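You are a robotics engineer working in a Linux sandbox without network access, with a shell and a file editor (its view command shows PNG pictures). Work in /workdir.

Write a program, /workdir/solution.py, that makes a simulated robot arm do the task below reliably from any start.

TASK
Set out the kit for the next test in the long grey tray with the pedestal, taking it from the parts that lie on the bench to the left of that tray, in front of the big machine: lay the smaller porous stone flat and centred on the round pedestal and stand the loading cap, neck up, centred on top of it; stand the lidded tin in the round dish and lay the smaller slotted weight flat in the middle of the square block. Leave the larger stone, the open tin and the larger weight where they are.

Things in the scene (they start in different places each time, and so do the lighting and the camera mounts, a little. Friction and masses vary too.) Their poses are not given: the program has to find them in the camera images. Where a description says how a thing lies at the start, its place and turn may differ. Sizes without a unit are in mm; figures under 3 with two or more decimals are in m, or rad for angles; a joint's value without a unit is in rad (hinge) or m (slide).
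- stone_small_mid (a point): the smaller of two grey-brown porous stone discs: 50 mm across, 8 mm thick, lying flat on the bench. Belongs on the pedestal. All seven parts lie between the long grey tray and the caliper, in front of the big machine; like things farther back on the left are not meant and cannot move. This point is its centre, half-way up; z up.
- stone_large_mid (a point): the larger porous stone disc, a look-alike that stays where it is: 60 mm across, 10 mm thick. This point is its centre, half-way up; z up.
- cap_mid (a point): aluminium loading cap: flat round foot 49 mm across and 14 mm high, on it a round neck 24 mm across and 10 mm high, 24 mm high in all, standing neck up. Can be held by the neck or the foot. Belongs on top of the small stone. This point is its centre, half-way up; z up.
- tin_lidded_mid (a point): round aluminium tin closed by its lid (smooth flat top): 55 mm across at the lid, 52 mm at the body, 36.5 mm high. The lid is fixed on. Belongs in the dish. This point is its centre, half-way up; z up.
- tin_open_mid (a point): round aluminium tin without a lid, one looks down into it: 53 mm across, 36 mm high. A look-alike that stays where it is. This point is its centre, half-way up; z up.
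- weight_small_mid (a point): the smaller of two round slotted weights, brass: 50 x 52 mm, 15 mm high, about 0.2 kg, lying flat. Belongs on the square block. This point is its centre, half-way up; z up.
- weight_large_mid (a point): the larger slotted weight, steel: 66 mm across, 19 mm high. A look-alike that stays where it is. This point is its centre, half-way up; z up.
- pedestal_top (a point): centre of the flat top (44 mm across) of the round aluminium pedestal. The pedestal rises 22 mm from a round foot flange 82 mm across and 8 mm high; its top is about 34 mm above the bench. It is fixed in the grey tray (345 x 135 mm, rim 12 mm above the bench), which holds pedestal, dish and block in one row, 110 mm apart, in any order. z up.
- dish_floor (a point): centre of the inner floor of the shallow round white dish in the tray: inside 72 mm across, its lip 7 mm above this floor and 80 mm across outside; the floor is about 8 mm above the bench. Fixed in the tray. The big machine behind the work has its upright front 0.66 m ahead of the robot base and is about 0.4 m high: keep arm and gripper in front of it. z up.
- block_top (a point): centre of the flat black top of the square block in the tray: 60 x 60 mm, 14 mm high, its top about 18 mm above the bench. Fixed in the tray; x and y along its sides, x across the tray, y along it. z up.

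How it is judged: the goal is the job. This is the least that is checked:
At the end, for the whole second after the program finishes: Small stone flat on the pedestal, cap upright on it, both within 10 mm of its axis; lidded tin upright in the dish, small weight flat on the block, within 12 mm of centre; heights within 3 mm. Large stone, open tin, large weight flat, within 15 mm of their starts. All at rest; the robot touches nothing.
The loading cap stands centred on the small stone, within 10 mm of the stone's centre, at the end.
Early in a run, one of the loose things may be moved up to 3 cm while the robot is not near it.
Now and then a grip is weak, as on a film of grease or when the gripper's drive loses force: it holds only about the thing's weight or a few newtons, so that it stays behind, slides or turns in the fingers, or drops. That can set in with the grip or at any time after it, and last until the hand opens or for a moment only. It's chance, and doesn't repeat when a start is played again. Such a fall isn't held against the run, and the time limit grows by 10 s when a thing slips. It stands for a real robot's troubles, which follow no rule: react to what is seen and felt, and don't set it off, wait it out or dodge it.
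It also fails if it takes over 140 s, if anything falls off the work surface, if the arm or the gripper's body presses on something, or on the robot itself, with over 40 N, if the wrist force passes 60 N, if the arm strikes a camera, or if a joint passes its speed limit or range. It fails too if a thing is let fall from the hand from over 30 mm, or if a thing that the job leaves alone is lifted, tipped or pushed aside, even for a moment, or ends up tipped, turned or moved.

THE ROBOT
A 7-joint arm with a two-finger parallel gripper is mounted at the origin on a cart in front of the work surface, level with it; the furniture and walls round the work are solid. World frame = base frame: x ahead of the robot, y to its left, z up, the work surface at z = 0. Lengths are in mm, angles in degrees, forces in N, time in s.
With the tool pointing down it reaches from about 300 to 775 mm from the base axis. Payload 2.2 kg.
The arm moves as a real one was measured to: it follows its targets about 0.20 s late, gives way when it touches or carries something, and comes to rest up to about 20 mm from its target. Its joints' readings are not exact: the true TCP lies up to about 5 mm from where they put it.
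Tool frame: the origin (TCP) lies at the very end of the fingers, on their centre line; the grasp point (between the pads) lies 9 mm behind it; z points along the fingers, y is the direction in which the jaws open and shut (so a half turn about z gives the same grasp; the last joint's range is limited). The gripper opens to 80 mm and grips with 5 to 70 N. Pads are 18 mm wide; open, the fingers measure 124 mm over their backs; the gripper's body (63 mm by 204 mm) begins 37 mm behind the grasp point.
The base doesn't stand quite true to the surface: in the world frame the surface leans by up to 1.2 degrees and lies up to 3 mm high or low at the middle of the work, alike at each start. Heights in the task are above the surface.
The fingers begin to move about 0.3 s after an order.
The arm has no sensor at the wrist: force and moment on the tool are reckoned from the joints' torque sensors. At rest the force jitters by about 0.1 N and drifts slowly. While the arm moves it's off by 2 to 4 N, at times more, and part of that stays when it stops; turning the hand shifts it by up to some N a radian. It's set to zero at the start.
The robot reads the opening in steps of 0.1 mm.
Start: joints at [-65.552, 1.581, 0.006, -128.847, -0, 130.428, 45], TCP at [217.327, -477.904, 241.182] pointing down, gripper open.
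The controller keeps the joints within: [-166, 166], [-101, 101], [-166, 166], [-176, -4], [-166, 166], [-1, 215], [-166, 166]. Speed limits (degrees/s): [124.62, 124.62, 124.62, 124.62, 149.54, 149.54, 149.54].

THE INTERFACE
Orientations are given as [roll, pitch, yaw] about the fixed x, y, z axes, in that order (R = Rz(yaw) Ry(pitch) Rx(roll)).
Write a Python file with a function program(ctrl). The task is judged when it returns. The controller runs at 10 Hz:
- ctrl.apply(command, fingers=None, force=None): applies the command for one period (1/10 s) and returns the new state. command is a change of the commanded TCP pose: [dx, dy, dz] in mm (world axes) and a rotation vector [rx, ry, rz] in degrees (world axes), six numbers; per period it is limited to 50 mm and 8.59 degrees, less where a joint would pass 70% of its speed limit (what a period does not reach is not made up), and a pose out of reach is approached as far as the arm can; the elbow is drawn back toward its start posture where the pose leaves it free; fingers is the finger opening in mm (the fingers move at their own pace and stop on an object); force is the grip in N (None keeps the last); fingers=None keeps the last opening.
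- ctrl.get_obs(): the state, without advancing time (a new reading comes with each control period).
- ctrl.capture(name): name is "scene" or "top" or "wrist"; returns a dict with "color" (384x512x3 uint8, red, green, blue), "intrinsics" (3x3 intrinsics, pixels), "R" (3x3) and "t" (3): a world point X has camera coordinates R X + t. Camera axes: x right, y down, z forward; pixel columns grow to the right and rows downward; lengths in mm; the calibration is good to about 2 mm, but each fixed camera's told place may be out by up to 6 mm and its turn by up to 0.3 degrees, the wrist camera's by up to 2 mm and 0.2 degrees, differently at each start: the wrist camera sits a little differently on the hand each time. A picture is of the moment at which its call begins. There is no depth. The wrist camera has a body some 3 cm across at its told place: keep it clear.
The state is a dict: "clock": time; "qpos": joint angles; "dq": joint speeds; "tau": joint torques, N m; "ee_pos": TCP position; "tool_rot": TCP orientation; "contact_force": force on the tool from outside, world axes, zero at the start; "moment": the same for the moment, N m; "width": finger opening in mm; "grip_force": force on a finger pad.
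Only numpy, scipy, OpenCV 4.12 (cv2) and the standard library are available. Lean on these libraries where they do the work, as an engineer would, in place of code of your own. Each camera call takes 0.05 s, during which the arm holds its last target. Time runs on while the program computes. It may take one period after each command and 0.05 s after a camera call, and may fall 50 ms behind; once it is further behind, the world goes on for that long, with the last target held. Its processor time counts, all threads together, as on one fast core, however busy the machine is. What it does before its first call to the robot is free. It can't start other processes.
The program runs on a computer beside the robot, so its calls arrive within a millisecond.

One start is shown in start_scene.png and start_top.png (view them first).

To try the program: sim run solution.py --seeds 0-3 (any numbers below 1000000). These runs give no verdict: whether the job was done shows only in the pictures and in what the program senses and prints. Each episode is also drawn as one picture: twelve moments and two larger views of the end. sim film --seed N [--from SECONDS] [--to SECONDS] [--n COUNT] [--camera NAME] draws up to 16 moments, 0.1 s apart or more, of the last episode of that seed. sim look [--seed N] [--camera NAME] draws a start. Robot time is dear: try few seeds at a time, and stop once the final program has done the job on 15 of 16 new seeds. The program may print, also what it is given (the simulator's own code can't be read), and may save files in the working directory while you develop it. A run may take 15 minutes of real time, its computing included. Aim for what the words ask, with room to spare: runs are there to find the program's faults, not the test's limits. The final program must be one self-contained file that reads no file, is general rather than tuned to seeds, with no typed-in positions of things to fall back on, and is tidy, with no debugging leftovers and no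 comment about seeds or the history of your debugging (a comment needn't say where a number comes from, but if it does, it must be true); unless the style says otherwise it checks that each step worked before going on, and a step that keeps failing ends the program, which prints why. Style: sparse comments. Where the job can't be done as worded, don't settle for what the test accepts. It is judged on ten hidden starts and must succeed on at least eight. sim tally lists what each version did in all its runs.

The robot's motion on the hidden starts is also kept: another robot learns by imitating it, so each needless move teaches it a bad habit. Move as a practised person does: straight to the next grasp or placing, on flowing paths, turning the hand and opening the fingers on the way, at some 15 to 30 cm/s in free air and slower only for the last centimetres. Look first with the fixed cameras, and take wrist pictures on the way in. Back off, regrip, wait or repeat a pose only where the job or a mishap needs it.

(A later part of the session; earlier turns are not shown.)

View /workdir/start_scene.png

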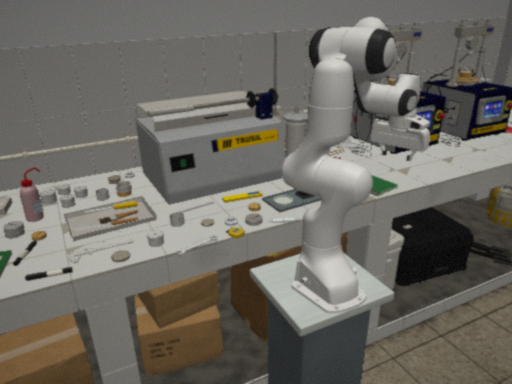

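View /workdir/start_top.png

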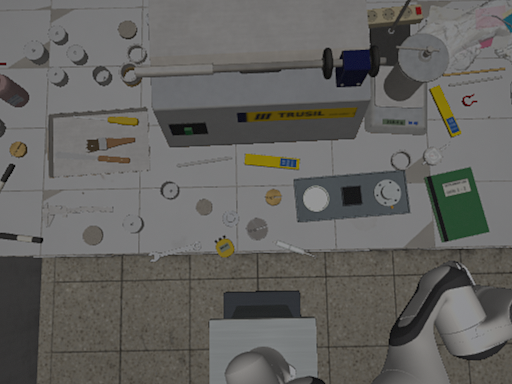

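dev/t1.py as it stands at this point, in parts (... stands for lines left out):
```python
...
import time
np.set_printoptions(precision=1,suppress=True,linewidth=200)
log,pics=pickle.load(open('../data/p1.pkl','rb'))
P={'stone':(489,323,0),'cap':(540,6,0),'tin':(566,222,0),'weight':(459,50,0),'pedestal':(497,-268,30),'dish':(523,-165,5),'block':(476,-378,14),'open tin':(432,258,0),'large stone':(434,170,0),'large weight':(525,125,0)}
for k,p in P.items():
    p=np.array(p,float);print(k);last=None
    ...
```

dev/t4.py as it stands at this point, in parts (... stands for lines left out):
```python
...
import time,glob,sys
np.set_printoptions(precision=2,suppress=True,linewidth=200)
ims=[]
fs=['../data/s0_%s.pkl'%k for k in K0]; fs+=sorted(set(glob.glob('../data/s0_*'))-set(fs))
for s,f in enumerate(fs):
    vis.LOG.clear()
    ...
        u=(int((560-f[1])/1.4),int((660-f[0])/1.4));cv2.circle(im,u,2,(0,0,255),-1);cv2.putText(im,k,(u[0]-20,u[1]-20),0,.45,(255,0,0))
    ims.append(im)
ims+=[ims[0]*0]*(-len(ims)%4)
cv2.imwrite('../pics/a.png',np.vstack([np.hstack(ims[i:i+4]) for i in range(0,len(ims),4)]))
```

```bash
cd /workdir; cat > solution.py <<'E'
"""Set out the test kit: weight on the block, tin in the dish, stone and cap on the pedestal.

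The top camera finds and names everything. The wrist camera refines each place on the way in
and checks each result. Parts are set down by touch. Units: mm, degrees, N, s.
"""
from collections import deque, namedtuple

import cv2
import numpy as np
from scipy import ndimage, optimize
from scipy.spatial.transform import Rotation

cv2.setNumThreads(1)

# A rim is (radius, height, side, sign): the side of it that shows, and whether the
# picture gets brighter (+1) or darker (-1) going outward across it (0: either).
NEAR, FAR, ALL = 1, -1, 0
Shape = namedtuple("Shape", "radius height rims warmth square", defaults=[None, False])


def drum(radius, shoulder, foot=None):
    return [(radius, shoulder, NEAR, -1), (radius, shoulder, FAR, 0), (foot or radius, 0, NEAR, 1)]


# Origins: the underside of a part, the seating face of a seat. Warmth is log(red / blue).
SHAPES = {
    "weight": Shape(25, 15, drum(25, 15), (0.6, 2)),
    "tin": Shape(27.5, 36.5, drum(27.7, 36.5, 26), (-0.3, 0.2)),
    "stone": Shape(25, 8, drum(25, 8), (0.08, 0.55)),
    "cap": Shape(24.5, 24, drum(24.5, 9) + drum(12, 22.3)[:2], (-0.3, 0.2)),
    "large weight": Shape(33, 19, drum(33, 19)),
    "open tin": Shape(26.5, 36, [(26.5, 36, FAR, 1), (26, 0, NEAR, 1)]),
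    "large stone": Shape(30, 10, drum(30, 10)),
    "block": Shape(38, 0, [(29.4, -1.5, FAR, 1), (29.4, -12, NEAR, 1)], square=True),
    "dish": Shape(40, 7, [(40, 7, ALL, -1)]),
    "pedestal": Shape(22, 0, [(41, -22, ALL, -1), (22, 0, NEAR, -1), (22, -22, NEAR, 1)]),
}
SEAT_LEVEL = {"block": 18, "dish": 8, "pedestal": 34, "stone": 42}
CRISP = ("weight", "stone", "large weight", "large stone", "dish", "pedestal")

# The stack comes last, so that nothing is carried over it.
Job = namedtuple("Job", "seat grip_height tolerance")
JOBS = {
    "weight": Job("block", 5, 7),
    "tin": Job("dish", 20, 7),
    "stone": Job("pedestal", 1.5, 5.5),
    "cap": Job("stone", 4, 5.5),
}

MACHINE_X = 660
GRIP_FORCE, JAW_PLAY = 30, 22
SPEED, CREEP, ACCEL, TURN_RATE = 290, 25, 600, 75
TRIES, LAST_START = 5, 122
YAWS = np.arange(-180, 271, 5.0)
UP = np.array([0, 0, 1.0])

MAP_CORNER, MAP_SIZE, MAP_STEP = np.array([300.0, -620.0]), (190, 640), 2.0
MAP_XY = np.moveaxis(np.indices(MAP_SIZE), 0, -1) * MAP_STEP + MAP_CORNER


class Failure(Exception):
    pass


def unit(deg):
    a = np.radians(deg)
    return np.stack([np.cos(a), np.sin(a)], -1)


def apart(a, b):
    return np.linalg.norm(a[..., :2] - b[..., :2], axis=-1)


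def tilted(tilt):
    return Rotation.from_rotvec([tilt[0], tilt[1], 0])


def box_distance(local, half_x, half_y):
    dx, dy = np.abs(local[0]) - half_x, np.abs(local[1]) - half_y
    return np.hypot(np.maximum(dx, 0), np.maximum(dy, 0)) + np.minimum(np.maximum(dx, dy), 0)


def turned(offset, deg):
    """x and y of an offset in a frame turned by deg."""
    c, s = np.cos(np.radians(deg)), np.sin(np.radians(deg))
    return c * offset[..., 0] + s * offset[..., 1], c * offset[..., 1] - s * offset[..., 0]


def sample(image, uv, border=cv2.BORDER_REPLICATE):
    return cv2.remap(image, uv.astype(np.float32), None, cv2.INTER_LINEAR, borderMode=border)


# ---------------------------------------------------------------- outlines in pictures

class View:
    """One calibrated picture, with a mask of the pixels that nothing hides."""

    def __init__(self, shot):
        K, R, t = (np.asarray(shot[k], float) for k in ("intrinsics", "R", "t"))
        self.P = K @ np.column_stack([R, t])
        self.eye = -R.T @ t
        self.focal = K[0, 0]
        self.color = shot["color"].astype(np.float32)
        self.tone = np.log(self.color[..., 2] + 12)
        self.clear = np.zeros(self.tone.shape, np.float32)
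        self.clear[3:-10, 3:-3] = 1

    def project(self, points):
        h = points @ self.P[:, :3].T + self.P[:, 3]
        return h[..., :2] / np.maximum(h[..., 2:], 1)

    def hide(self, points):
        cv2.fillConvexPoly(self.clear, cv2.convexHull(self.project(points).astype(np.int32)), 0)

    def shows(self, points):
        return sample(self.clear, self.project(points)[None], cv2.BORDER_CONSTANT)[0] > 0.99

    def plan(self, image, corner, size, z, step):
        """The image laid out on the level plane z; rows run along x, columns along y."""
        grid = np.array([[0, step, corner[0]], [step, 0, corner[1]], [0, 0, z], [0, 0, 1]])
        return cv2.warpPerspective(image, self.P @ grid, (int(size[1]), int(size[0])),
                                   flags=cv2.INTER_LINEAR | cv2.WARP_INVERSE_MAP)


def outline(shape, eye, heading=0, count=48):
    """Points, outward normals and signs of the rims seen from `eye`, all in the shape's frame."""
    angles = (np.arange(count) + 0.5) * 360 / count
    normal = spoke = unit(angles + heading)
    if shape.square:
        normal = unit(np.round(angles / 90) * 90 + heading)
        spoke = spoke / (spoke * normal).sum(1, keepdims=True)
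    rows = []
    for radius, height, side, sign in shape.rims:
        points = np.column_stack([radius * spoke, np.full(count, height)])
        sight = eye - points
        facing = (sight[:, :2] * normal).sum(1) / sight[:, 2]
        keep = {NEAR: facing > 0.08, FAR: facing < 0, ALL: np.full(count, True)}[side]
        rows.append(np.column_stack([points, normal, np.zeros(count), np.full(count, sign)])[keep])
    rows = np.vstack(rows)
    return rows[:, :3], rows[:, 3:6], rows[:, 6]


def cover(view, shape, at):
    return view.shows(at + outline(shape, view.eye - at, count=16)[0]).mean()


def best_match(view, shape, at, reach, heading=0, step=1.5):
    """Score and place of the best match of the outline with the picture's edges, level with `at`."""
    points, normals, signs = outline(shape, view.eye - at, heading, 32)
    half, pad = int(reach / step), int(np.abs(points[:, :2]).max() / step) + 3
    corner, size = at[:2] - (half + pad) * step, [2 * (half + pad) + 1] * 2
    total = np.zeros([2 * half + 1] * 2, np.float32)
    for height in np.unique(points[:, 2]):
        level = (corner, size, at[2] + height, step)
        patch = cv2.GaussianBlur(view.plan(view.tone, *level), (0, 0), 0.8)
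        gx, gy = cv2.Sobel(patch, -1, 0, 1, scale=1 / 8), cv2.Sobel(patch, -1, 1, 0, scale=1 / 8)
        scale = cv2.erode(view.plan(view.clear, *level), None) / np.sqrt(gx * gx + gy * gy + 0.015 ** 2)
        gx, gy = gx * scale, gy * scale
        for k in np.flatnonzero(points[:, 2] == height):
            i, j = pad + np.round(points[k, :2] / step).astype(int)
            window = np.s_[i:i + len(total), j:j + len(total)]
            nx, ny = normals[k, :2].tolist()
            across, along = nx * gx[window] + ny * gy[window], nx * gy[window] - ny * gx[window]
            total += (float(signs[k]) * across if signs[k] else np.abs(across)) - np.abs(along)
    cell = np.array(np.unravel_index(total.argmax(), total.shape))
    return total.max() / len(points), np.r_[at[:2] + (cell - half) * step, at[2]]


def nearest_edges(view, uv, normals, signs, span):
    """Offset in pixels along each normal to the likeliest edge, and that edge's strength."""
    offsets = np.arange(-span - 2, span + 2.01, 0.25)
    profile = np.exp(sample(view.tone, uv[:, None] + offsets[:, None] * normals[:, None]))
    slope = 4 * ndimage.gaussian_filter1d(profile, 2.5, order=1) / profile.max(1, keepdims=True)
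    slope = np.where(signs[:, None] == 0, np.abs(slope), slope * signs[:, None])
    best = (slope * np.exp(-0.3 * (offsets / span) ** 2) * (np.abs(offsets) <= span)).argmax(1)
    return offsets[best], slope[np.arange(len(best)), best]


Fit = namedtuple("Fit", "at tilt support cover")


def fit_outline(view, shape, at, heading=0, z_doubt=6.0, tilt=None):
    """Fit the outline to sub-pixel edges; the tilt too if one is given. None if it isn't there."""
    def place(p, points):
        return p[:3] + (points if tilt is None else tilted(p[3:]).apply(points))

    def gaps(p):
        return ((view.project(place(p, points)) - edges) * across).sum(1)

    pose = np.array(at, float) if tilt is None else np.r_[at, tilt]
    for span in (4.5, 2.5, 1.5) if tilt is None else (6, 4.5, 2.5, 1.5):
        eye = view.eye - pose[:3]
        pixel = np.linalg.norm(eye) / view.focal
        points, normals, signs = outline(shape, eye if tilt is None else tilted(-pose[3:]).apply(eye), heading)
        seen = view.shows(place(pose, points))
        if seen.sum() < 16:
            return None
        points, normals, signs = points[seen], normals[seen], signs[seen]
        uv = view.project(place(pose, points))
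        across = (view.project(place(pose, points + np.cross(UP, normals))) - uv)[:, ::-1] * [1, -1]
        outward = view.project(place(pose, points + normals)) - uv
        across *= (np.copysign(1, (across * outward).sum(1)) / np.linalg.norm(across, axis=1))[:, None]
        span = max(span / pixel, 2)
        offsets, strength = nearest_edges(view, uv, across, signs, span)
        edges, trust = uv + offsets[:, None] * across, np.clip(strength / 0.08, 0, 1)
        pose = optimize.least_squares(
            lambda p: np.r_[trust * gaps(p), (p[2] - at[2]) / z_doubt, 2 * p[3:]], pose,
            loss="soft_l1", f_scale=max(0.2 * span, 0.4), x_scale="jac", max_nfev=5).x
    if shape.warmth:
        face = place(pose, np.c_[16 * unit(np.arange(0, 360, 15)), np.full(24, 0.8 * shape.height)])
        red, _, blue = np.median(sample(view.color, view.project(face)[None])[0], axis=0) + 1
        if not shape.warmth[0] < np.log(red / blue) < shape.warmth[1]:
            return None
    good = (np.abs(gaps(pose)) < max(0.9, 0.6 / pixel)) & (strength > 0.02)
    return Fit(pose[:3], np.zeros(2) if tilt is None else pose[3:], good.mean(), seen.mean())


# ---------------------------------------------------------------- survey from the top camera

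def ring_mean(image, inner, outer):
    n = int(outer / MAP_STEP) + 1
    r = np.hypot(*np.mgrid[-n:n + 1, -n:n + 1]) * MAP_STEP
    kernel = ((r >= inner) & (r <= outer)).astype(np.float32)
    return cv2.filter2D(image, -1, kernel / kernel.sum())


def all_round(image, radius, zone):
    """High only where the image is high most of the way round a circle."""
    padded = np.pad(image, 20, mode="edge")
    cells = np.round(radius * unit(np.arange(24) * 15) / MAP_STEP).astype(int) + 20
    ring = np.array([padded[i:i + MAP_SIZE[0], j:j + MAP_SIZE[1]][zone] for i, j in cells])
    return np.sort(ring.reshape(8, 3, -1).mean(1), axis=0)[:5].mean(0)


def on_map(image, xy):
    cells = (xy - MAP_CORNER) / MAP_STEP
    return ndimage.map_coordinates(image, np.moveaxis(cells, -1, 0), order=1, mode="nearest")


def bench_map(top):
    """The top picture in plan, in colours relative to the bare bench."""
    plan = top.plan(top.color, MAP_CORNER, MAP_SIZE, 12, MAP_STEP)
    terms = np.dstack([MAP_XY[..., 0], np.maximum(MAP_XY[..., 1], -50), np.ones(MAP_SIZE)]).astype(np.float32)
    strip = np.s_[40:160:3, 300::3]
    bare = np.abs(plan[strip] / np.median(plan[strip], axis=(0, 1)) - 1).max(2) < 0.1
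    return plan / (terms @ np.linalg.lstsq(terms[strip][bare], plan[strip][bare], rcond=None)[0])


def thin_marks(grey):
    """Thin dark marks, less the straight joints between the bench's tiles."""
    marks = cv2.morphologyEx(grey, cv2.MORPH_BLACKHAT, np.ones((5, 5)))
    joints = [cv2.morphologyEx(cv2.dilate(marks, None), cv2.MORPH_OPEN, np.ones(k)) for k in ((1, 45), (45, 1))]
    return np.maximum(marks - np.maximum(*joints), 0)


def find_seats(plan):
    """Places of the three seats, and the heading of the tray."""
    grey = plan.mean(2)
    dark = 1 - ring_mean(grey, 0, 26) / (ring_mean(grey, 46, 56) + 0.05)
    bright = ring_mean(grey, 24, 38) - ring_mean(grey, 44, 54)
    dark[(MAP_XY[..., 0] < 400) | (MAP_XY[..., 0] > MACHINE_X - 50) | (MAP_XY[..., 1] > 100)] = 0
    blocks = MAP_XY.reshape(-1, 2)[np.argpartition(dark, -40, axis=None)[-40:]]
    headings = np.arange(-35, 35, 0.5)
    orders = np.array([(1, 2), (-1, 1), (-1, -2)])
    rounds = blocks[:, None, None, None] + 110 * orders[:, :, None] * unit(headings + 90)[:, None, None]
    score = on_map(bright, rounds).sum(-1) + on_map(dark, blocks)[:, None, None]
    b, h, order = np.unravel_index(score.argmax(), score.shape)
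    pair = rounds[b, h, order]
    if on_map(bright, pair).min() < 0.08 or dark.max() < 0.3:
        raise Failure("the tray with block, dish and pedestal is not in the top picture")
    roughness = on_map(ring_mean(np.abs(cv2.Laplacian(grey, -1, ksize=3)), 0, 27), pair)
    dish, pedestal = pair[np.argsort(roughness)]
    return {"block": blocks[b], "dish": dish, "pedestal": pedestal}, headings[h]


def find_parts(plan, marks, zone):
    """Places of the seven loose parts within the zone."""
    grey, (red, _, blue) = plan.mean(2), np.moveaxis(plan, -1, 0)
    places, free = MAP_XY[zone], np.ones(zone.sum(), bool)

    def take(score, least, what):
        best = np.where(free, score, -1).argmax()
        if score[best] < least:
            raise Failure(f"{what} is not in the top picture")
        free[apart(places, places[best]) < 48] = False
        return best

    def disc(image, radius):
        inside = np.minimum(ring_mean(image, 0, radius - 6), ring_mean(image, radius - 6, radius - 1))
        return (inside - ring_mean(image, radius + 2, radius + 6))[zone]

    def radius_at(k):
        radii = np.arange(16, 40, 0.5)
        profile = np.median(on_map(grey, places[k] + radii[:, None, None] * unit(np.arange(0, 360, 10))), axis=1)
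        return radii[np.argmax(profile > (profile[0] + profile[-1]) / 2)]

    coloured = (np.abs(red - blue) > 0.25).astype(np.float32)
    brass = coloured * ((red > blue) & (blue > 0.3 * red) & (red > 0.8))
    found = {"weight": take(disc(brass, 25), 0.4, "the brass weight")}

    shade = np.clip((1 - grey) / 0.15, 0, 1) * (1 - coloured)
    discs = np.max([disc(shade, r) for r in (25, 30, 33)], axis=0)
    greys = [take(discs, 0.4, "a stone or the steel weight") for _ in range(3)]
    found.update(zip(("stone", "large stone", "large weight"), sorted(greys, key=radius_at)))

    # From above, aluminium is as bright as the bench: only rims, neck and lettering show.
    faint = cv2.GaussianBlur(np.clip(marks / 0.08, 0, 1), (0, 0), 0.8)
    middle, inner, outer = (ring_mean(faint, *r)[zone] for r in ((0, 5), (10, 15), (33, 38)))
    tins = np.sqrt(all_round(faint, 26.5, zone) * np.maximum(middle - inner, 0))
    caps = np.sqrt(all_round(faint, 24, zone) * all_round(faint, 11.5, zone)) - 0.3 * middle
    rings = np.maximum(tins, caps) - outer - ring_mean(coloured, 0, 30)[zone]
    bright = [take(rings, 0.1, "a tin or the cap") for _ in range(3)]
    *pair, found["cap"] = sorted(bright, key=lambda k: caps[k] - tins[k])
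    wall = ring_mean(np.clip(1 - grey, 0, 0.5), 20, 29)[zone]
    found["tin"], found["open tin"] = sorted(pair, key=lambda k: wall[k])
    return {name: places[k] for name, k in found.items()}


# ---------------------------------------------------------------- what is where

class Thing:
    def __init__(self, name, xy):
        self.name, self.shape = name, SHAPES[name]
        self.level = 0 if name in JOBS else SEAT_LEVEL.get(name, 0)  # above the bench; None if astray
        self.at, self.tilt = np.r_[xy, self.level].astype(float), np.zeros(2)
        self.variance, self.seen = 100.0, -np.inf
        self.done = False

    @property
    def centre(self):
        return self.at + tilted(self.tilt).apply(UP * self.shape.height / 2)

    @property
    def top(self):
        return self.at[2] + self.shape.height + self.shape.radius * np.linalg.norm(self.tilt)


class Scene:
    def __init__(self, top):
        plan = bench_map(top)
        marks = thin_marks(plan.mean(2))
        seats, self.heading = find_seats(plan)
        tray = np.mean(list(seats.values()), axis=0)
        off_tray = box_distance(turned(MAP_XY - tray, self.heading), 67.5, 172.5)
        x, y = np.moveaxis(MAP_XY, -1, 0)
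        parts = find_parts(plan, marks, (x > 380) & (x < MACHINE_X - 35) & (y > tray[1]) & (y < 590) & (off_tray > 20))
        self.things = {name: Thing(name, xy) for name, xy in {**seats, **parts}.items()}

        solid = cv2.morphologyEx((np.abs(plan - 1).max(2) > 0.25).astype(np.uint8), cv2.MORPH_OPEN, None) > 0
        clutter = MAP_XY[(solid | (marks > 0.13)) & (off_tray > 8) & (x > 360) | (np.abs(off_tray) < 1)]
        clutter = clutter[np.all([apart(clutter, xy) > 44 for xy in parts.values()], axis=0)]
        self.clutter = np.unique(np.round(clutter / 6), axis=0) * 6
        self.soundings, self.plane = {}, np.zeros(3)

    def bench(self, xy):
        return self.plane[0] + (xy[..., :2] - (500, 0)) @ self.plane[1:]

    def sound(self, thing, at, distance):
        """Refit the bench's plane with the height of a thing whose level is known."""
        key, weight = (thing.name, thing.level), 200 / distance
        if key in self.soundings and self.soundings[key][0] > weight:
            return
        self.soundings[key] = weight * np.array([1, at[0] - 500, at[1], at[2] - thing.level])
        rows = np.vstack([*self.soundings.values(), np.diag([0.2, 80, 80, 0])])
        self.plane = np.linalg.lstsq(rows[:, :3], rows[:, 3], rcond=None)[0]
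        for other in self.things.values():
            if other.level is not None:
                other.at[2] = self.bench(other.at) + other.level

    def obstacles(self, near, reach, without=()):
        """Points on the tops of whatever stands within reach of `near`."""
        ring = unit(np.arange(0, 360, 15))
        points = [np.c_[self.clutter, self.bench(self.clutter) + 13]]
        for thing in self.things.values():
            if thing.name not in without:
                points.append(np.c_[thing.centre[:2] + thing.shape.radius * ring, np.full(24, thing.top)])
        pedestal = self.things["pedestal"].at
        points.append(pedestal + np.c_[41 * ring, np.full(24, -22)])
        points = np.vstack(points)
        return points[apart(points, near) < reach]

    def taken(self, thing, at):
        """Whether another loose part is known to lie there."""
        return any(other is not thing and other.name not in ("block", "dish", "pedestal")
                   and apart(other.at, at) < 20 and abs(other.at[2] - at[2]) < other.shape.height - 3
                   for other in self.things.values())

    def track(self, view, thing, tcp, clock):
        shown = cover(view, thing.shape, thing.at)
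        if shown < 0.4:
            return
        astray, free = thing.level is None, shown > 0.85
        settled = astray or thing.done or thing.name in ("block", "dish", "pedestal") and thing.variance < 100
        at = best_match(view, thing.shape, thing.at, 10 if settled else 42, self.heading)[1]
        fit = fit_outline(view, thing.shape, thing.at if astray else at, self.heading,
                          6 if free else 0.2, thing.tilt if astray else None)
        if not fit or fit.support < 0.75 or fit.cover < 0.4 or self.taken(thing, fit.at):
            return
        moved = apart(fit.at, thing.at) > 9
        if moved and fit.cover < 0.6:
            return
        if astray:
            thing.at[2], thing.tilt = (thing.at[2] + fit.at[2]) / 2, fit.tilt
        elif free and thing.name in CRISP and fit.support > 0.9:
            self.sound(thing, fit.at, np.linalg.norm(view.eye - fit.at))
        sight = fit.at + UP * thing.shape.height / 2 - view.eye
        at = fit.at + sight * (thing.at[2] - fit.at[2]) / sight[2]
        # Errors of the joints and the camera's mount cancel best for things right under the hand.
        variance = (0.5 + 0.015 * np.linalg.norm(fit.at - tcp)) ** 2 / fit.cover
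        prior = 1e3 if moved else min(thing.variance + 0.3 * (clock - thing.seen), 1e3)
        gain = prior / (prior + variance)
        thing.at[:2] += gain * (at - thing.at)[:2]
        thing.variance, thing.seen = gain * variance, clock

    def search(self, view, thing, reach):
        """Look for a part, which may lie tilted or on top of something, round where it was last."""
        shape = thing.shape
        fit = fit_outline(view, shape, best_match(view, shape, thing.at, 20)[1])
        if fit and fit.support > 0.9 and fit.cover > 0.5 and not self.taken(thing, fit.at):
            return fit
        steps = np.arange(-(reach // 70), reach // 70 + 1) * 70
        tiles = [thing.at[:2] + (dx, dy) for dx in steps for dy in steps]
        starts = [np.r_[xy, self.bench(xy) + level] for xy in tiles for level in (2, 18, 38)]
        matches = [best_match(view, shape, at, 36, step=2) for at in starts if cover(view, shape, at) > 0.2]
        matches = sorted((m for m in matches if not self.taken(thing, m[1])), key=lambda m: -m[0])
        fits = [fit_outline(view, shape, at, z_doubt=15, tilt=np.zeros(2)) for _, at in matches[:10]]
        fits = [f for f in fits if f and f.support > 0.72 and f.cover > 0.55
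                and -7 < f.at[2] - self.bench(f.at) < 55 and not self.taken(thing, f.at)]
        return max(fits, key=lambda f: f.support, default=None)

    def note(self, thing, fit, clock):
        """Record where a part was found and whether that is its seat."""
        job = JOBS[thing.name]
        height, flat = fit.at[2] - self.bench(fit.at), np.linalg.norm(fit.tilt) < 0.09
        seated = flat and abs(height - SEAT_LEVEL[job.seat]) < 6
        seat = self.things[job.seat]
        thing.done = seated and apart(fit.at, seat.at) < job.tolerance and (seat.done or job.seat not in JOBS)
        thing.level = SEAT_LEVEL[job.seat] if thing.done else 0 if flat and height < 3 else None
        thing.at, thing.tilt = fit.at.copy(), fit.tilt * (not flat)
        if thing.level is not None:
            thing.at[2] = self.bench(fit.at) + thing.level
        thing.variance, thing.seen = 0.5, clock


# ---------------------------------------------------------------- planning

def last_joint(xy, yaw):
    return 45 + np.degrees(np.arctan2(xy[..., 1], xy[..., 0])) - yaw


def machine_gap(x, yaw):
    """Room between the machine's front and the wrist camera, gripper body or wrist."""
    c, s = np.cos(np.radians(yaw)), np.abs(np.sin(np.radians(yaw)))
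    return MACHINE_X - x - np.maximum(np.maximum(78 * c + 22, 102 * s + 32 * np.abs(c)), 50)


def hand_gap(points, tcp, yaws, opening):
    """Least room between the points and the fingers or gripper body, for each yaw."""
    points = points[points[:, 2] > tcp[2] - 4]
    local, rise = turned(points - tcp, np.reshape(yaws, (-1, 1))), points[:, 2] - tcp[2]
    fingers = box_distance(local, 10, opening / 2 + np.minimum(16 + rise / 4, 22))
    return np.where(rise > 40, box_distance(local, 32, 102), fingers).min(1, initial=50)


def yaw_cost(points, tcp, opening):
    return (np.maximum(16 - hand_gap(points, tcp, YAWS, opening), 0) ** 2 * 1.5
            + np.maximum(22 - machine_gap(tcp[0], YAWS), 0) ** 2 * 4
            + np.maximum(np.abs(last_joint(tcp, YAWS)) - 140, 0) ** 2 * 10)


def first_yaw(now, costs):
    """First yaw of the sequence of stops that has the most room for the least turning."""
    def turning(angle):
        return 0.3 * np.abs(angle) + 0.002 * angle ** 2

    total = costs[-1]
    for cost in costs[-2::-1]:
        total = cost + (turning(YAWS[:, None] - YAWS) + total).min(1)
    return YAWS[(total + turning(YAWS - now)).argmin()]


def arch(start, goal, leave_z, enter_z, points, opening, hang, headroom):
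    """Poses (x, y, z, yaw) straight up to leave_z, over all obstacles, and straight down from enter_z."""
    h = (1 - np.cos(np.linspace(0, np.pi, 81))) / 2
    path = start + h[:, None] * (goal - start)
    path[:, 3] = np.interp(h, [0.02, 0.9], [start[3], goal[3]])
    length = apart(start, goal)

    def pinch(bow):
        x = path[:, 0] + bow * np.sin(np.pi * h)
        room = np.minimum(machine_gap(x, path[:, 3]) - 20, np.hypot(x, path[:, 1]) - 390)
        return np.maximum(min(room[0], room[-1], 0) - room, 0).max() + 0.02 * abs(bow)

    path[:, 0] += min(np.arange(-100, 101, 5), key=pinch) * np.sin(np.pi * h)

    local = turned(points - path[:, None, :3], path[:, 3:])
    under = box_distance(local, 10, opening / 2 + 18) < 12
    if hang:
        under |= np.hypot(*local) < opening / 2 + 12
    need = np.where(under, points[:, 2], -np.inf).max(1, initial=-np.inf) + hang + 14
    corner = max(min(0.5 * length, 110), 1e-3)
    edge = np.minimum(h, 1 - h) * max(length, 2e-3)
    bend = 1 - (1 - np.sqrt(np.minimum(edge / corner, 1))) ** 2
    base = np.where(h < 0.5, leave_z, enter_z)
    cruise = max(enter_z + headroom, (base + (need - base) / np.maximum(bend, 0.5))[edge > 8].max(initial=0))
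    if leave_z > cruise:
        ridge = np.interp(h, [0, 1], [leave_z, cruise])
        path[:, 2] = np.where(h < 0.5, ridge, base + (ridge - base) * bend)
    else:
        path[:, 2] = base + (cruise - base) * bend
    return np.vstack([np.linspace(start, path[0], 20), path[1:-1], np.linspace(path[-1], goal, 30)])


def schedule(path, creep_z=None):
    """One pose for each control period along the path, creeping below creep_z at its end."""
    steps = np.diff(path, axis=0)
    turn = np.maximum(np.abs(steps[:, 3]), np.abs(np.diff(last_joint(path, path[:, 3]))) * 0.85)
    s = np.r_[0, np.cumsum(np.maximum(np.linalg.norm(steps[:, :3], axis=1), turn * SPEED / TURN_RATE) + 1e-6)]
    even = np.linspace(0, s[-1], int(s[-1]) + 5)
    path, ds = np.column_stack([np.interp(even, s, column) for column in path.T]), even[1]
    curvature = np.linalg.norm(ndimage.gaussian_filter1d(np.gradient(path[:, :3], axis=0), 5, 0, order=1), axis=1)
    limit = np.minimum(SPEED ** 2, ACCEL * ds ** 2 / (curvature + 1e-9))
    if creep_z is not None:
        limit = np.minimum(limit, CREEP ** 2 + 500 * np.maximum(s[-1] - even - (creep_z - path[-1, 2]), 0))
    limit[[0, -1]] = 0
    rising, falling = 2 * ACCEL * even, 1.2 * ACCEL * even
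    limit = np.minimum.accumulate(limit - rising) + rising
    limit = np.minimum.accumulate((limit + falling)[::-1])[::-1] - falling
    speed = np.sqrt(np.maximum(limit, 1))
    times = np.r_[0, np.cumsum(2 * ds / (speed[1:] + speed[:-1]))]
    ticks = np.arange(0, times[-1] + 0.25, 0.1)
    poses = np.column_stack([np.interp(ticks, times, column) for column in path.T])
    poses = ndimage.gaussian_filter1d(poses, 1.3, axis=0, mode="nearest")
    return np.vstack([poses, path[-1]])


# ---------------------------------------------------------------- the arm

class Arm:
    """Follows targets (x, y, z, yaw) with the tool pointing down.

    A model predicts the arm's lag; whatever else parts it from its commands (friction, sag)
    is estimated as an offset and taken off the next command.
    """

    def __init__(self, ctrl):
        self.ctrl, self.obs = ctrl, ctrl.get_obs()
        self.model = np.r_[0, 0, 0, self.obs["tool_rot"][2], 0, 0]
        self.read()
        self.command, self.model, self.model_speed = self.pose.copy(), self.pose.copy(), np.zeros(6)
        self.offset = np.zeros(6)
        self.target, self.stride = self.pose[:4].copy(), np.zeros(4)
        self.history = deque(maxlen=8)

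    def read(self):
        self.clock, self.width = self.obs["clock"], self.obs["width"]
        self.frame = Rotation.from_euler("xyz", self.obs["tool_rot"], degrees=True).as_matrix()
        yaw = np.degrees(np.arctan2(self.frame[1, 0], self.frame[0, 0]))
        yaw += 360 * np.round((self.model[3] - yaw) / 360)
        self.pose = np.r_[self.obs["ee_pos"], yaw, np.degrees([self.frame[1, 2], -self.frame[0, 2]])]
        self.tcp = self.pose[:3]

    def step(self, target=None, fingers=None):
        """One control period. Without a target the arm holds its command."""
        def attitude(pose):
            return tilted(np.radians(pose[4:])) * Rotation.from_euler("z", pose[3], degrees=True)

        old, then = self.command, self.clock
        self.stride = np.zeros(4) if target is None else target - self.target
        self.target = self.target + self.stride
        if target is not None:
            limit = np.array([45, 45, 45, 8.4, 1, 1])
            self.command = old + np.clip(np.r_[target, 0, 0] - self.offset - old, -limit, limit)
        spin = (attitude(self.command) * attitude(old).inv()).as_rotvec(degrees=True)
        self.obs = self.ctrl.apply(np.r_[(self.command - old)[:3], spin], fingers, GRIP_FORCE)
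        for left in range(max(round((self.obs["clock"] - then) / 0.05), 2), 0, -1):
            self.model_speed += 0.0565 * ((old if left > 2 else self.command) - self.model) - 0.262 * self.model_speed
            self.model += self.model_speed
        self.read()
        self.history.append((self.tcp[2], self.model[2], self.obs["contact_force"][2], self.offset[2]))
        if target is not None:
            self.offset += (self.pose - self.model - self.offset) * (0.5, 0.5, 0.4, 0.3, 0.3, 0.3)

    def touching(self):
        """Whether something under the hand has stopped its descent."""
        z, expected, force, _ = np.array(self.history).T
        push = force[-1] - np.median(force[:-2])
        stalled = expected[-2] - expected[-1] > 0.7 and z[-2] - z[-1] < 0.3 * (expected[-2] - expected[-1])
        return push > 7 or push > 2 and stalled

    def ease(self, lift, fingers):
        """Stop pressing after a touch."""
        self.offset[2] = self.history[-3][3]
        self.step(np.r_[self.target[:2], self.tcp[2] + lift, self.target[3]], fingers)
        self.stride[:] = 0

    def rest_pose(self):
        return self.target + 2 * self.stride

    def blend(self, poses):
        """Join poses that begin at rest_pose() to the motion now under way."""
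        poses = np.vstack([poses, np.repeat(poses[-1:], max(10 - len(poses), 0), axis=0)])
        return poses - 2 * self.stride * (2 / 3) ** np.arange(1, len(poses) + 1)[:, None]


# ---------------------------------------------------------------- the job

class Worker:
    def __init__(self, ctrl):
        self.ctrl = ctrl
        self.scene = Scene(View(ctrl.capture("top")))
        self.things = self.scene.things
        self.arm = Arm(ctrl)
        self.held, self.grasp = None, np.zeros(3)  # the held part's origin in the tool frame
        self.touch_bias = 0.0  # how much higher the bench feels than it looks

    def wrist_view(self):
        arm, view = self.arm, View(self.ctrl.capture("wrist"))
        finger = np.array([(x, arm.width / 2 + y, z) for x in (-13, 13)
                           for y, z in ((-3, 2), (19, 2), (-3, -50), (32, -50))])
        for side in (1, -1):
            view.hide(arm.tcp + (finger * (1, side, 1)) @ arm.frame.T)
        return view

    def look(self, target):
        """Update the held part, the target and the least recently seen things from one wrist picture."""
        arm, view = self.arm, self.wrist_view()
        if self.held:
            shape, at = self.held.shape, arm.tcp + arm.frame @ self.grasp
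            fit = fit_outline(view, shape, at, z_doubt=2)
            if fit and fit.support > 0.75:
                self.grasp += 0.6 * arm.frame.T @ (fit.at - at)
            ring = (shape.radius + 2) * unit(np.arange(0, 360, 20))
            view.hide(at + np.vstack([np.c_[ring, np.full(18, z)] for z in (-1, shape.height)]))
        covered = {JOBS[name].seat for name in JOBS if self.things[name].done}
        others = [t for t in self.things.values() if t not in (target, self.held) and t.name not in covered
                  and arm.clock - t.seen > 0.8 and cover(view, t.shape, t.at) > 0.7]
        others.sort(key=lambda t: (max(t.seen, arm.clock - 3), apart(t.at, target.at)))
        for thing in [target] + others[:2 if self.held else 3]:
            self.scene.track(view, thing, arm.tcp, arm.clock)

    def opening(self, part):
        return min(2 * part.shape.radius + JAW_PLAY, 80)

    def grasp_point(self, part):
        return part.centre + UP * (JOBS[part.name].grip_height - part.shape.height / 2 + self.touch_bias)

    def seat_point(self, part):
        seat = JOBS[part.name].seat
        at = self.things[seat].at
        return np.r_[at[:2], self.scene.bench(at) + SEAT_LEVEL[seat]]

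    def pick_cost(self, part, gone=()):
        tcp = self.grasp_point(part)
        stacked = [t.name for t in self.things.values() if apart(t.at, part.at) < 15]
        cost = yaw_cost(self.scene.obstacles(tcp, 130, [*gone, *stacked]), tcp, self.opening(part))
        return cost + 2e4 * (unit(YAWS) @ part.tilt) ** 2  # a tilted part is taken across its level diameter

    def choose_yaw(self, part):
        costs, gone = [], []
        for name in dict.fromkeys([part.name, *(n for n in JOBS if not self.things[n].done)]):
            thing, job = self.things[name], JOBS[name]
            if thing is not self.held:
                costs.append(self.pick_cost(thing, gone))
            gone.append(name)
            tcp = self.seat_point(thing) + UP * job.grip_height
            costs.append(yaw_cost(self.scene.obstacles(tcp, 130, [*gone, job.seat]), tcp, self.opening(thing)))
        return first_yaw(self.arm.target[3], costs)

    def route(self, goal, enter_z, headroom, creep_z=None):
        arm, start = self.arm, self.arm.rest_pose()
        if self.held:
            without, hang, leave_z = [self.held.name], max(self.grasp[2], 1), start[2] + 10
        else:
            tops = [t.top + 6 for t in self.things.values() if apart(t.at, start) < 45]
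            without, hang, leave_z = [], 0, max([start[2], *tops])
        points = self.scene.obstacles((start + goal) / 2, apart(start, goal) / 2 + 90, without)
        path = arch(start, goal, leave_z, enter_z, points, arm.width, hang, headroom)
        return arm.blend(schedule(path, creep_z))

    def lost_grip(self):
        return self.held is not None and self.arm.width < 2 * self.held.shape.radius - 7

    def travel(self, poses, aim, target, gate_z, gate, fingers=None):
        """Follow poses, steering their end onto aim() as wrist pictures of the target come in.

        The hand passes gate_z on the way down only once gate() holds.
        Returns "arrived", "touched", "dropped", "unsure" or, if aim() gives None, "replan".
        """
        arm, planned = self.arm, aim()
        shift, smooth = np.zeros(3), np.zeros(3)
        summit = poses[:, 2].argmax()
        k = waited = tick = 0
        while k < len(poses):
            pose, descending = poses[k], k > summit and apart(poses[k], poses[-1]) < 5
            if tick % 3 == 1 and pose[2] > gate_z - 8 * (not self.held) and (
                    apart(arm.tcp, target.at) < 260 or arm.clock < 3 and arm.tcp[0] > 300):
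                self.look(target)
            goal = aim()
            if goal is None:
                return "replan"
            if k >= summit or apart(pose, poses[0]) > 30:
                smooth += 0.6 * (goal - planned - smooth)
                shift += 0.6 * (smooth - shift)
            if descending and pose[2] + shift[2] < gate_z and waited is not None:
                steady = np.linalg.norm(goal - planned - shift) < 3
                if gate() and steady or waited >= 12 and target.seen > arm.clock - 4:
                    waited = None
                elif waited >= 12:
                    return "unsure"
                else:
                    waited += 1
                    k -= 1
                    if waited % 3 == 0:
                        self.look(target)
            arm.step(poses[k] + np.r_[shift, 0], fingers if k > 6 else None)
            k, tick = k + 1, tick + 1
            if self.lost_grip():
                return "dropped"
            if descending and len(arm.history) > 4 and arm.touching():
                return "touched"
        return "arrived"

    def move(self, goal):
        for pose in self.arm.blend(schedule(np.linspace(self.arm.rest_pose(), goal, 20))):
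            self.arm.step(pose)

    def work_fingers(self, order, finished):
        """Wait for the fingers, which have been ordered to a width."""
        for _ in range(16):
            before = self.arm.width
            self.arm.step(fingers=order)
            if finished(self.arm.width, before):
                return

    def pick(self, part):
        """Grasp the part. Returns None, or what went wrong."""
        arm, size, outcome = self.arm, 2 * part.shape.radius, "replan"
        by_touch = part.name == "stone" and part.level == 0
        while outcome == "replan":
            yaw, point, began = self.choose_yaw(part), self.grasp_point(part), arm.clock
            column = np.flatnonzero(YAWS == yaw)[0]
            accepted, checked = self.pick_cost(part)[column], arm.clock

            def aim():
                nonlocal checked
                if part.seen > checked and arm.tcp[2] > part.top + 20:
                    checked = part.seen
                    if self.pick_cost(part)[column] > accepted + 200:
                        return None
                return self.grasp_point(part)

            poses = self.route(np.r_[point - UP * 12 * by_touch, yaw], part.top + 12, 85 - part.shape.height,
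                               point[2] + 7 if by_touch else None)
            outcome = self.travel(poses, aim, part, part.top + 18, lambda: part.seen > max(began, arm.clock - 1.5),
                                  self.opening(part))
        if outcome == "unsure":
            return "it was not where expected"
        if outcome == "touched":
            high = arm.tcp[2] - self.grasp_point(part)[2]
            blocked = high > (8 if by_touch else 6)
            arm.ease(5 if blocked else 2.5, None if blocked else 0)
            if blocked:
                return "the fingers landed on something"
            self.touch_bias += high + JOBS[part.name].grip_height if part.level == 0 else 0
        else:
            for _ in range(6):
                arm.step(arm.target, 0 if abs((arm.tcp - part.centre) @ arm.frame[:, 0]) < 3 else None)
                if abs((arm.tcp - part.centre) @ arm.frame[:, 0]) < 3:
                    break
            arm.step(arm.target, 0)
            arm.step(arm.target)
        self.work_fingers(0, lambda width, before: width < self.opening(part) - 5 and before - width < 1.5)
        if abs(arm.width - size) > 4.5:
            closed_to = arm.width
            self.work_fingers(self.opening(part), lambda width, _: width > self.opening(part) - 3)
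            return f"the fingers closed to {closed_to:.0f} mm"
        self.held, self.grasp = part, arm.frame.T @ (part.at - arm.tcp) * (1, 0, 1)
        part.done = False
        self.look(self.things[JOBS[part.name].seat])

    def place(self, part):
        """Carry the part to its seat and let go. Returns None, or what went wrong."""
        arm, seat = self.arm, self.things[JOBS[part.name].seat]
        yaw = self.choose_yaw(part)
        frame = Rotation.from_euler("xz", [180, yaw], degrees=True)

        def aim():
            return self.seat_point(part) - frame.apply(self.grasp)

        point = aim()
        poses = self.route(np.r_[point - UP * 12, yaw], point[2] + 18, 25, point[2] + 7)
        outcome = self.travel(poses, aim, seat, point[2] + 5, lambda: apart(arm.tcp, aim()) < 2.5)
        self.held = None
        part.at = arm.tcp + arm.frame @ self.grasp
        if outcome == "dropped":
            part.at[2], part.level = self.scene.bench(part.at), None
            arm.step(arm.target + arm.stride * 0.7, self.opening(part))
            return "it slipped from the fingers"
        if outcome == "touched":
            arm.ease(1.5, self.opening(part))
        self.work_fingers(self.opening(part), lambda width, _: width > 2 * part.shape.radius + 4)

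    def find(self, part):
        """Look for the part from here, then from ever higher above where it was last."""
        arm, scene = self.arm, self.scene
        for height, reach in ((None, 0), (130, 150), (230, 290)):
            if height:
                start = arm.rest_pose()
                goal = np.r_[part.at[:2], height, start[3]]
                goal[0] -= max(25 - machine_gap(goal[0], goal[3]), 0)
                clear = np.r_[start[:2], max(start[2], min(start[2] + 45, height)), start[3]]
                for pose in arm.blend(schedule(np.vstack([start, clear, goal]))):
                    arm.step(pose)
            elif np.any(arm.stride):
                continue
            view = self.wrist_view()
            fit = scene.search(view, part, reach)
            if fit:
                scene.note(part, fit, arm.clock)
                return
        raise Failure(f"the {part.name} is nowhere in sight, or no longer lies the right way up")

    def run(self):
        tries = dict.fromkeys(JOBS, 0)
        while todo := [self.things[name] for name in JOBS if not self.things[name].done]:
            part = todo[0]
            tries[part.name] += 1
            if tries[part.name] > TRIES:
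                raise Failure(f"the {part.name} is not in place after {TRIES} tries")
            if self.arm.clock > LAST_START:
                raise Failure(f"no time is left for the {part.name}")
            trouble = self.pick(part) or self.place(part)
            self.find(part)
            miss = apart(part.at, self.seat_point(part))
            state = "in place" if part.done else trouble or "it does not sit right"
            print(f"{self.arm.clock:.1f} s, {part.name}: {state}, {miss:.1f} mm from the centre of its seat")

    def withdraw(self):
        self.move(np.r_[self.arm.rest_pose()[:2], max(self.arm.tcp[2], 125), self.arm.target[3]])


def program(ctrl):
    worker = None
    try:
        worker = Worker(ctrl)
        worker.run()
        print("The kit is set out.")
    except Failure as why:
        print(f"Stopped: {why}.")
    if worker:
        worker.withdraw()
E
cat > dev/wrap.py <<'E'
import pickle, time, numpy as np, traceback
NS={}
exec(compile(open('/workdir/solution.py').read(),'solution.py','exec'),NS)
class Proxy:
    def __init__(s,c): s.c=c; s.log=[]; s.pics=[]; s.w=None; s.t=time.process_time()
    def get_obs(s): return s.c.get_obs()
    def apply(s,cmd,fingers=None,force=None):
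        cpu=time.process_time()-s.t
        o=s.c.apply(cmd,fingers,force); d=dict(o); d.update(cmd=np.array(cmd),f=fingers,cpu=cpu)
        if s.w is not None and hasattr(s.w,'held'):
            d.update(target=s.w.arm.target.copy(),command=s.w.arm.command.copy(),offset=s.w.arm.offset.copy(),held=s.w.held and s.w.held.name,grasp=s.w.grasp.copy(),plane=s.w.scene.plane.copy(),bias=s.w.touch_bias,things={k:t.at.copy() for k,t in s.w.things.items()})
        s.log.append(d); s.t=time.process_time(); return o
    def capture(s,n):
        c=s.c.capture(n); d=dict(c); d.update(name=n,k=len(s.log)-1,fits=[]); s.pics.append(d); return c
def program(ctrl):
    p=Proxy(ctrl); W=NS['Worker']; init=W.__init__
    def i2(self,c): p.w=self; init(self,c)
    W.__init__=i2
    fo=NS['fit_outline']
    def f2(view,shape,at,*a,**k):
        f=fo(view,shape,at,*a,**k)
        p.pics[-1]['fits'].append(([n for n,s in NS['SHAPES'].items() if s is shape][0],np.array(at),f and tuple(f))); return f
    NS['fit_outline']=f2
    if 'HOOK' in globals(): HOOK(p,NS)
    try: NS['program'](p)
    except Exception: print(traceback.format_exc())
    p.capture('wrist'); p.capture('top')
    k='%d'%(abs(p.pics[0]['t'][1])*1000)
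    pickle.dump((p.log,p.pics),open('/workdir/data/r_%s.pkl'%k,'wb')); print('key',k)
E
cat > dev/t4.py <<'E'
import sys;sys.path.insert(0,'/workdir')
from common import *
import solution as S
import time,glob
ims=[]
fs=['../data/s0_%s.pkl'%k for k in K0]; fs+=sorted(set(glob.glob('../data/s0_*'))-set(fs))
class C:
    def __init__(s,d):s.d=d
    def capture(s,n):return s.d[n]
    def get_obs(s):return s.d['obs']
for s,f in enumerate(fs):
    d=pickle.load(open(f,'rb'));c=d['top'];t=time.time();w=S.Worker(C(d));t=time.time()-t
    im=cv2.convertScaleAbs(ortho(c,12,340,660,-200,560,1.6)[...,::-1],alpha=1.3)
    U=lambda f:(int((560-f[1])/1.6),int((660-f[0])/1.6))
    for p in w.scene.clutter: cv2.circle(im,U(p),1,(0,160,0),-1)
    for k,f in w.things.items():
        u=U(f.at);cv2.circle(im,u,2,(0,0,255),-1);cv2.putText(im,k,(u[0]-20,u[1]-20),0,.4,(255,0,0))
    Y=[];t1=time.time()
    for k in S.JOBS:
        p=w.things[k];y=w.choose_yaw(p);w.arm.target[3]=y;Y.append(int(y));cv2.line(im,U(p.at[:2]+55*S.unit(y+90)),U(p.at[:2]-55*S.unit(y+90)),(0,0,255),1)
        w.held=p;y=w.choose_yaw(p);w.arm.target[3]=y;Y.append(int(y));w.held=None;p.done=True;p.at=w.seat_point(p)
    print(s,Y,round(t,3),round((time.time()-t1)/8,3))
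    ims.append(im)
cv2.imwrite('../pics/a.png',np.vstack([np.hstack(ims[i:i+4]) for i in range(0,len(ims),4)]))
E
cd dev;OMP_NUM_THREADS=1 python3 t4.py
```

View /workdir/pics/a.png

```text
0 [10, 85, 160, 165, 175, 155, 155, 155] 0.133 0.002
1 [-45, -35, -30, -25, -15, -15, -15, -15] 0.127 0.002
2 [155, 150, 145, 140, 175, 150, 185, 150] 0.131 0.002
3 [-15, 20, 55, 90, 125, 135, 150, 145] 0.129 0.002
4 [20, 35, 50, 90, 135, 150, 165, 165] 0.127 0.002
5 [-60, -65, -70, -75, -75, -70, -60, -60] 0.125 0.002
6 [-50, -50, -50, -50, -50, -50, -45, -45] 0.12 0.002
7 [-25, -25, -25, -25, -25, -25, -25, -25] 0.125 0.002
8 [-85, -80, -70, -60, -50, -35, -15, -15] 0.125 0.002
9 [5, 70, 135, 155, 180, 165, 165, 165] 0.124 0.002
10 [-65, -50, -35, -35, -35, -35, -35, -35] 0.125 0.002
11 [-35, -40, -45, -45, 35, 35, 35, 35] 0.127 0.002
12 [-5, 75, 155, 145, 145, 145, 145, 145] 0.126 0.002
13 [-35, 10, 55, 100, 150, 155, 165, 165] 0.126 0.002
14 [-30, -30, -30, -30, -30, -30, -30, -30] 0.135 0.002
15 [-40, -40, -40, -40, -40, -40, -40, -40] 0.129 0.002
16 [-35, 0, 35, 95, 155, 150, 150, 150] 0.129 0.002
17 [-15, 10, 35, 65, 95, 125, 155, 155] 0.127 0.002
18 [-35, -5, 25, 60, 95, 130, 165, 160] 0.129 0.002
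19 [-60, -60, -60, -60, -60, -60, -60, -60] 0.128 0.002
20 [25, 85, 150, 140, 140, 140, 140, 140] 0.125 0.002
21 [-55, -45, -40, -35, -30, -25, -20, -20] 0.125 0.002
22 [-55, -45, -35, -35, -35, -35, -35, -35] 0.127 0.002
23 [-15, -25, -30, -30, -30, -30, -30, -30] 0.126 0.002
24 [-25, -30, -30, -30, -30, -30, -30, -30] 0.121 0.002
25 [-55, -55, -55, -55, -50, -45, -40, -40] 0.126 0.002
26 [-40, -40, -40, -40, -35, -35, -35, -35] 0.126 0.002
27 [-35, -40, -40, -40, -40, -40, -40, -40] 0.126 0.002
28 [-20, 25, 70, 115, 160, 165, 175, 165] 0.127 0.002
29 [-35, -45, -55, -60, -65, -55, -45, -45] 0.13 0.002
30 [-35, -25, -10, 0, 10, 10, 10, 10] 0.129 0.002
31 [155, 150, 150, 150, 150, 145, 145, 145] 0.126 0.002
```

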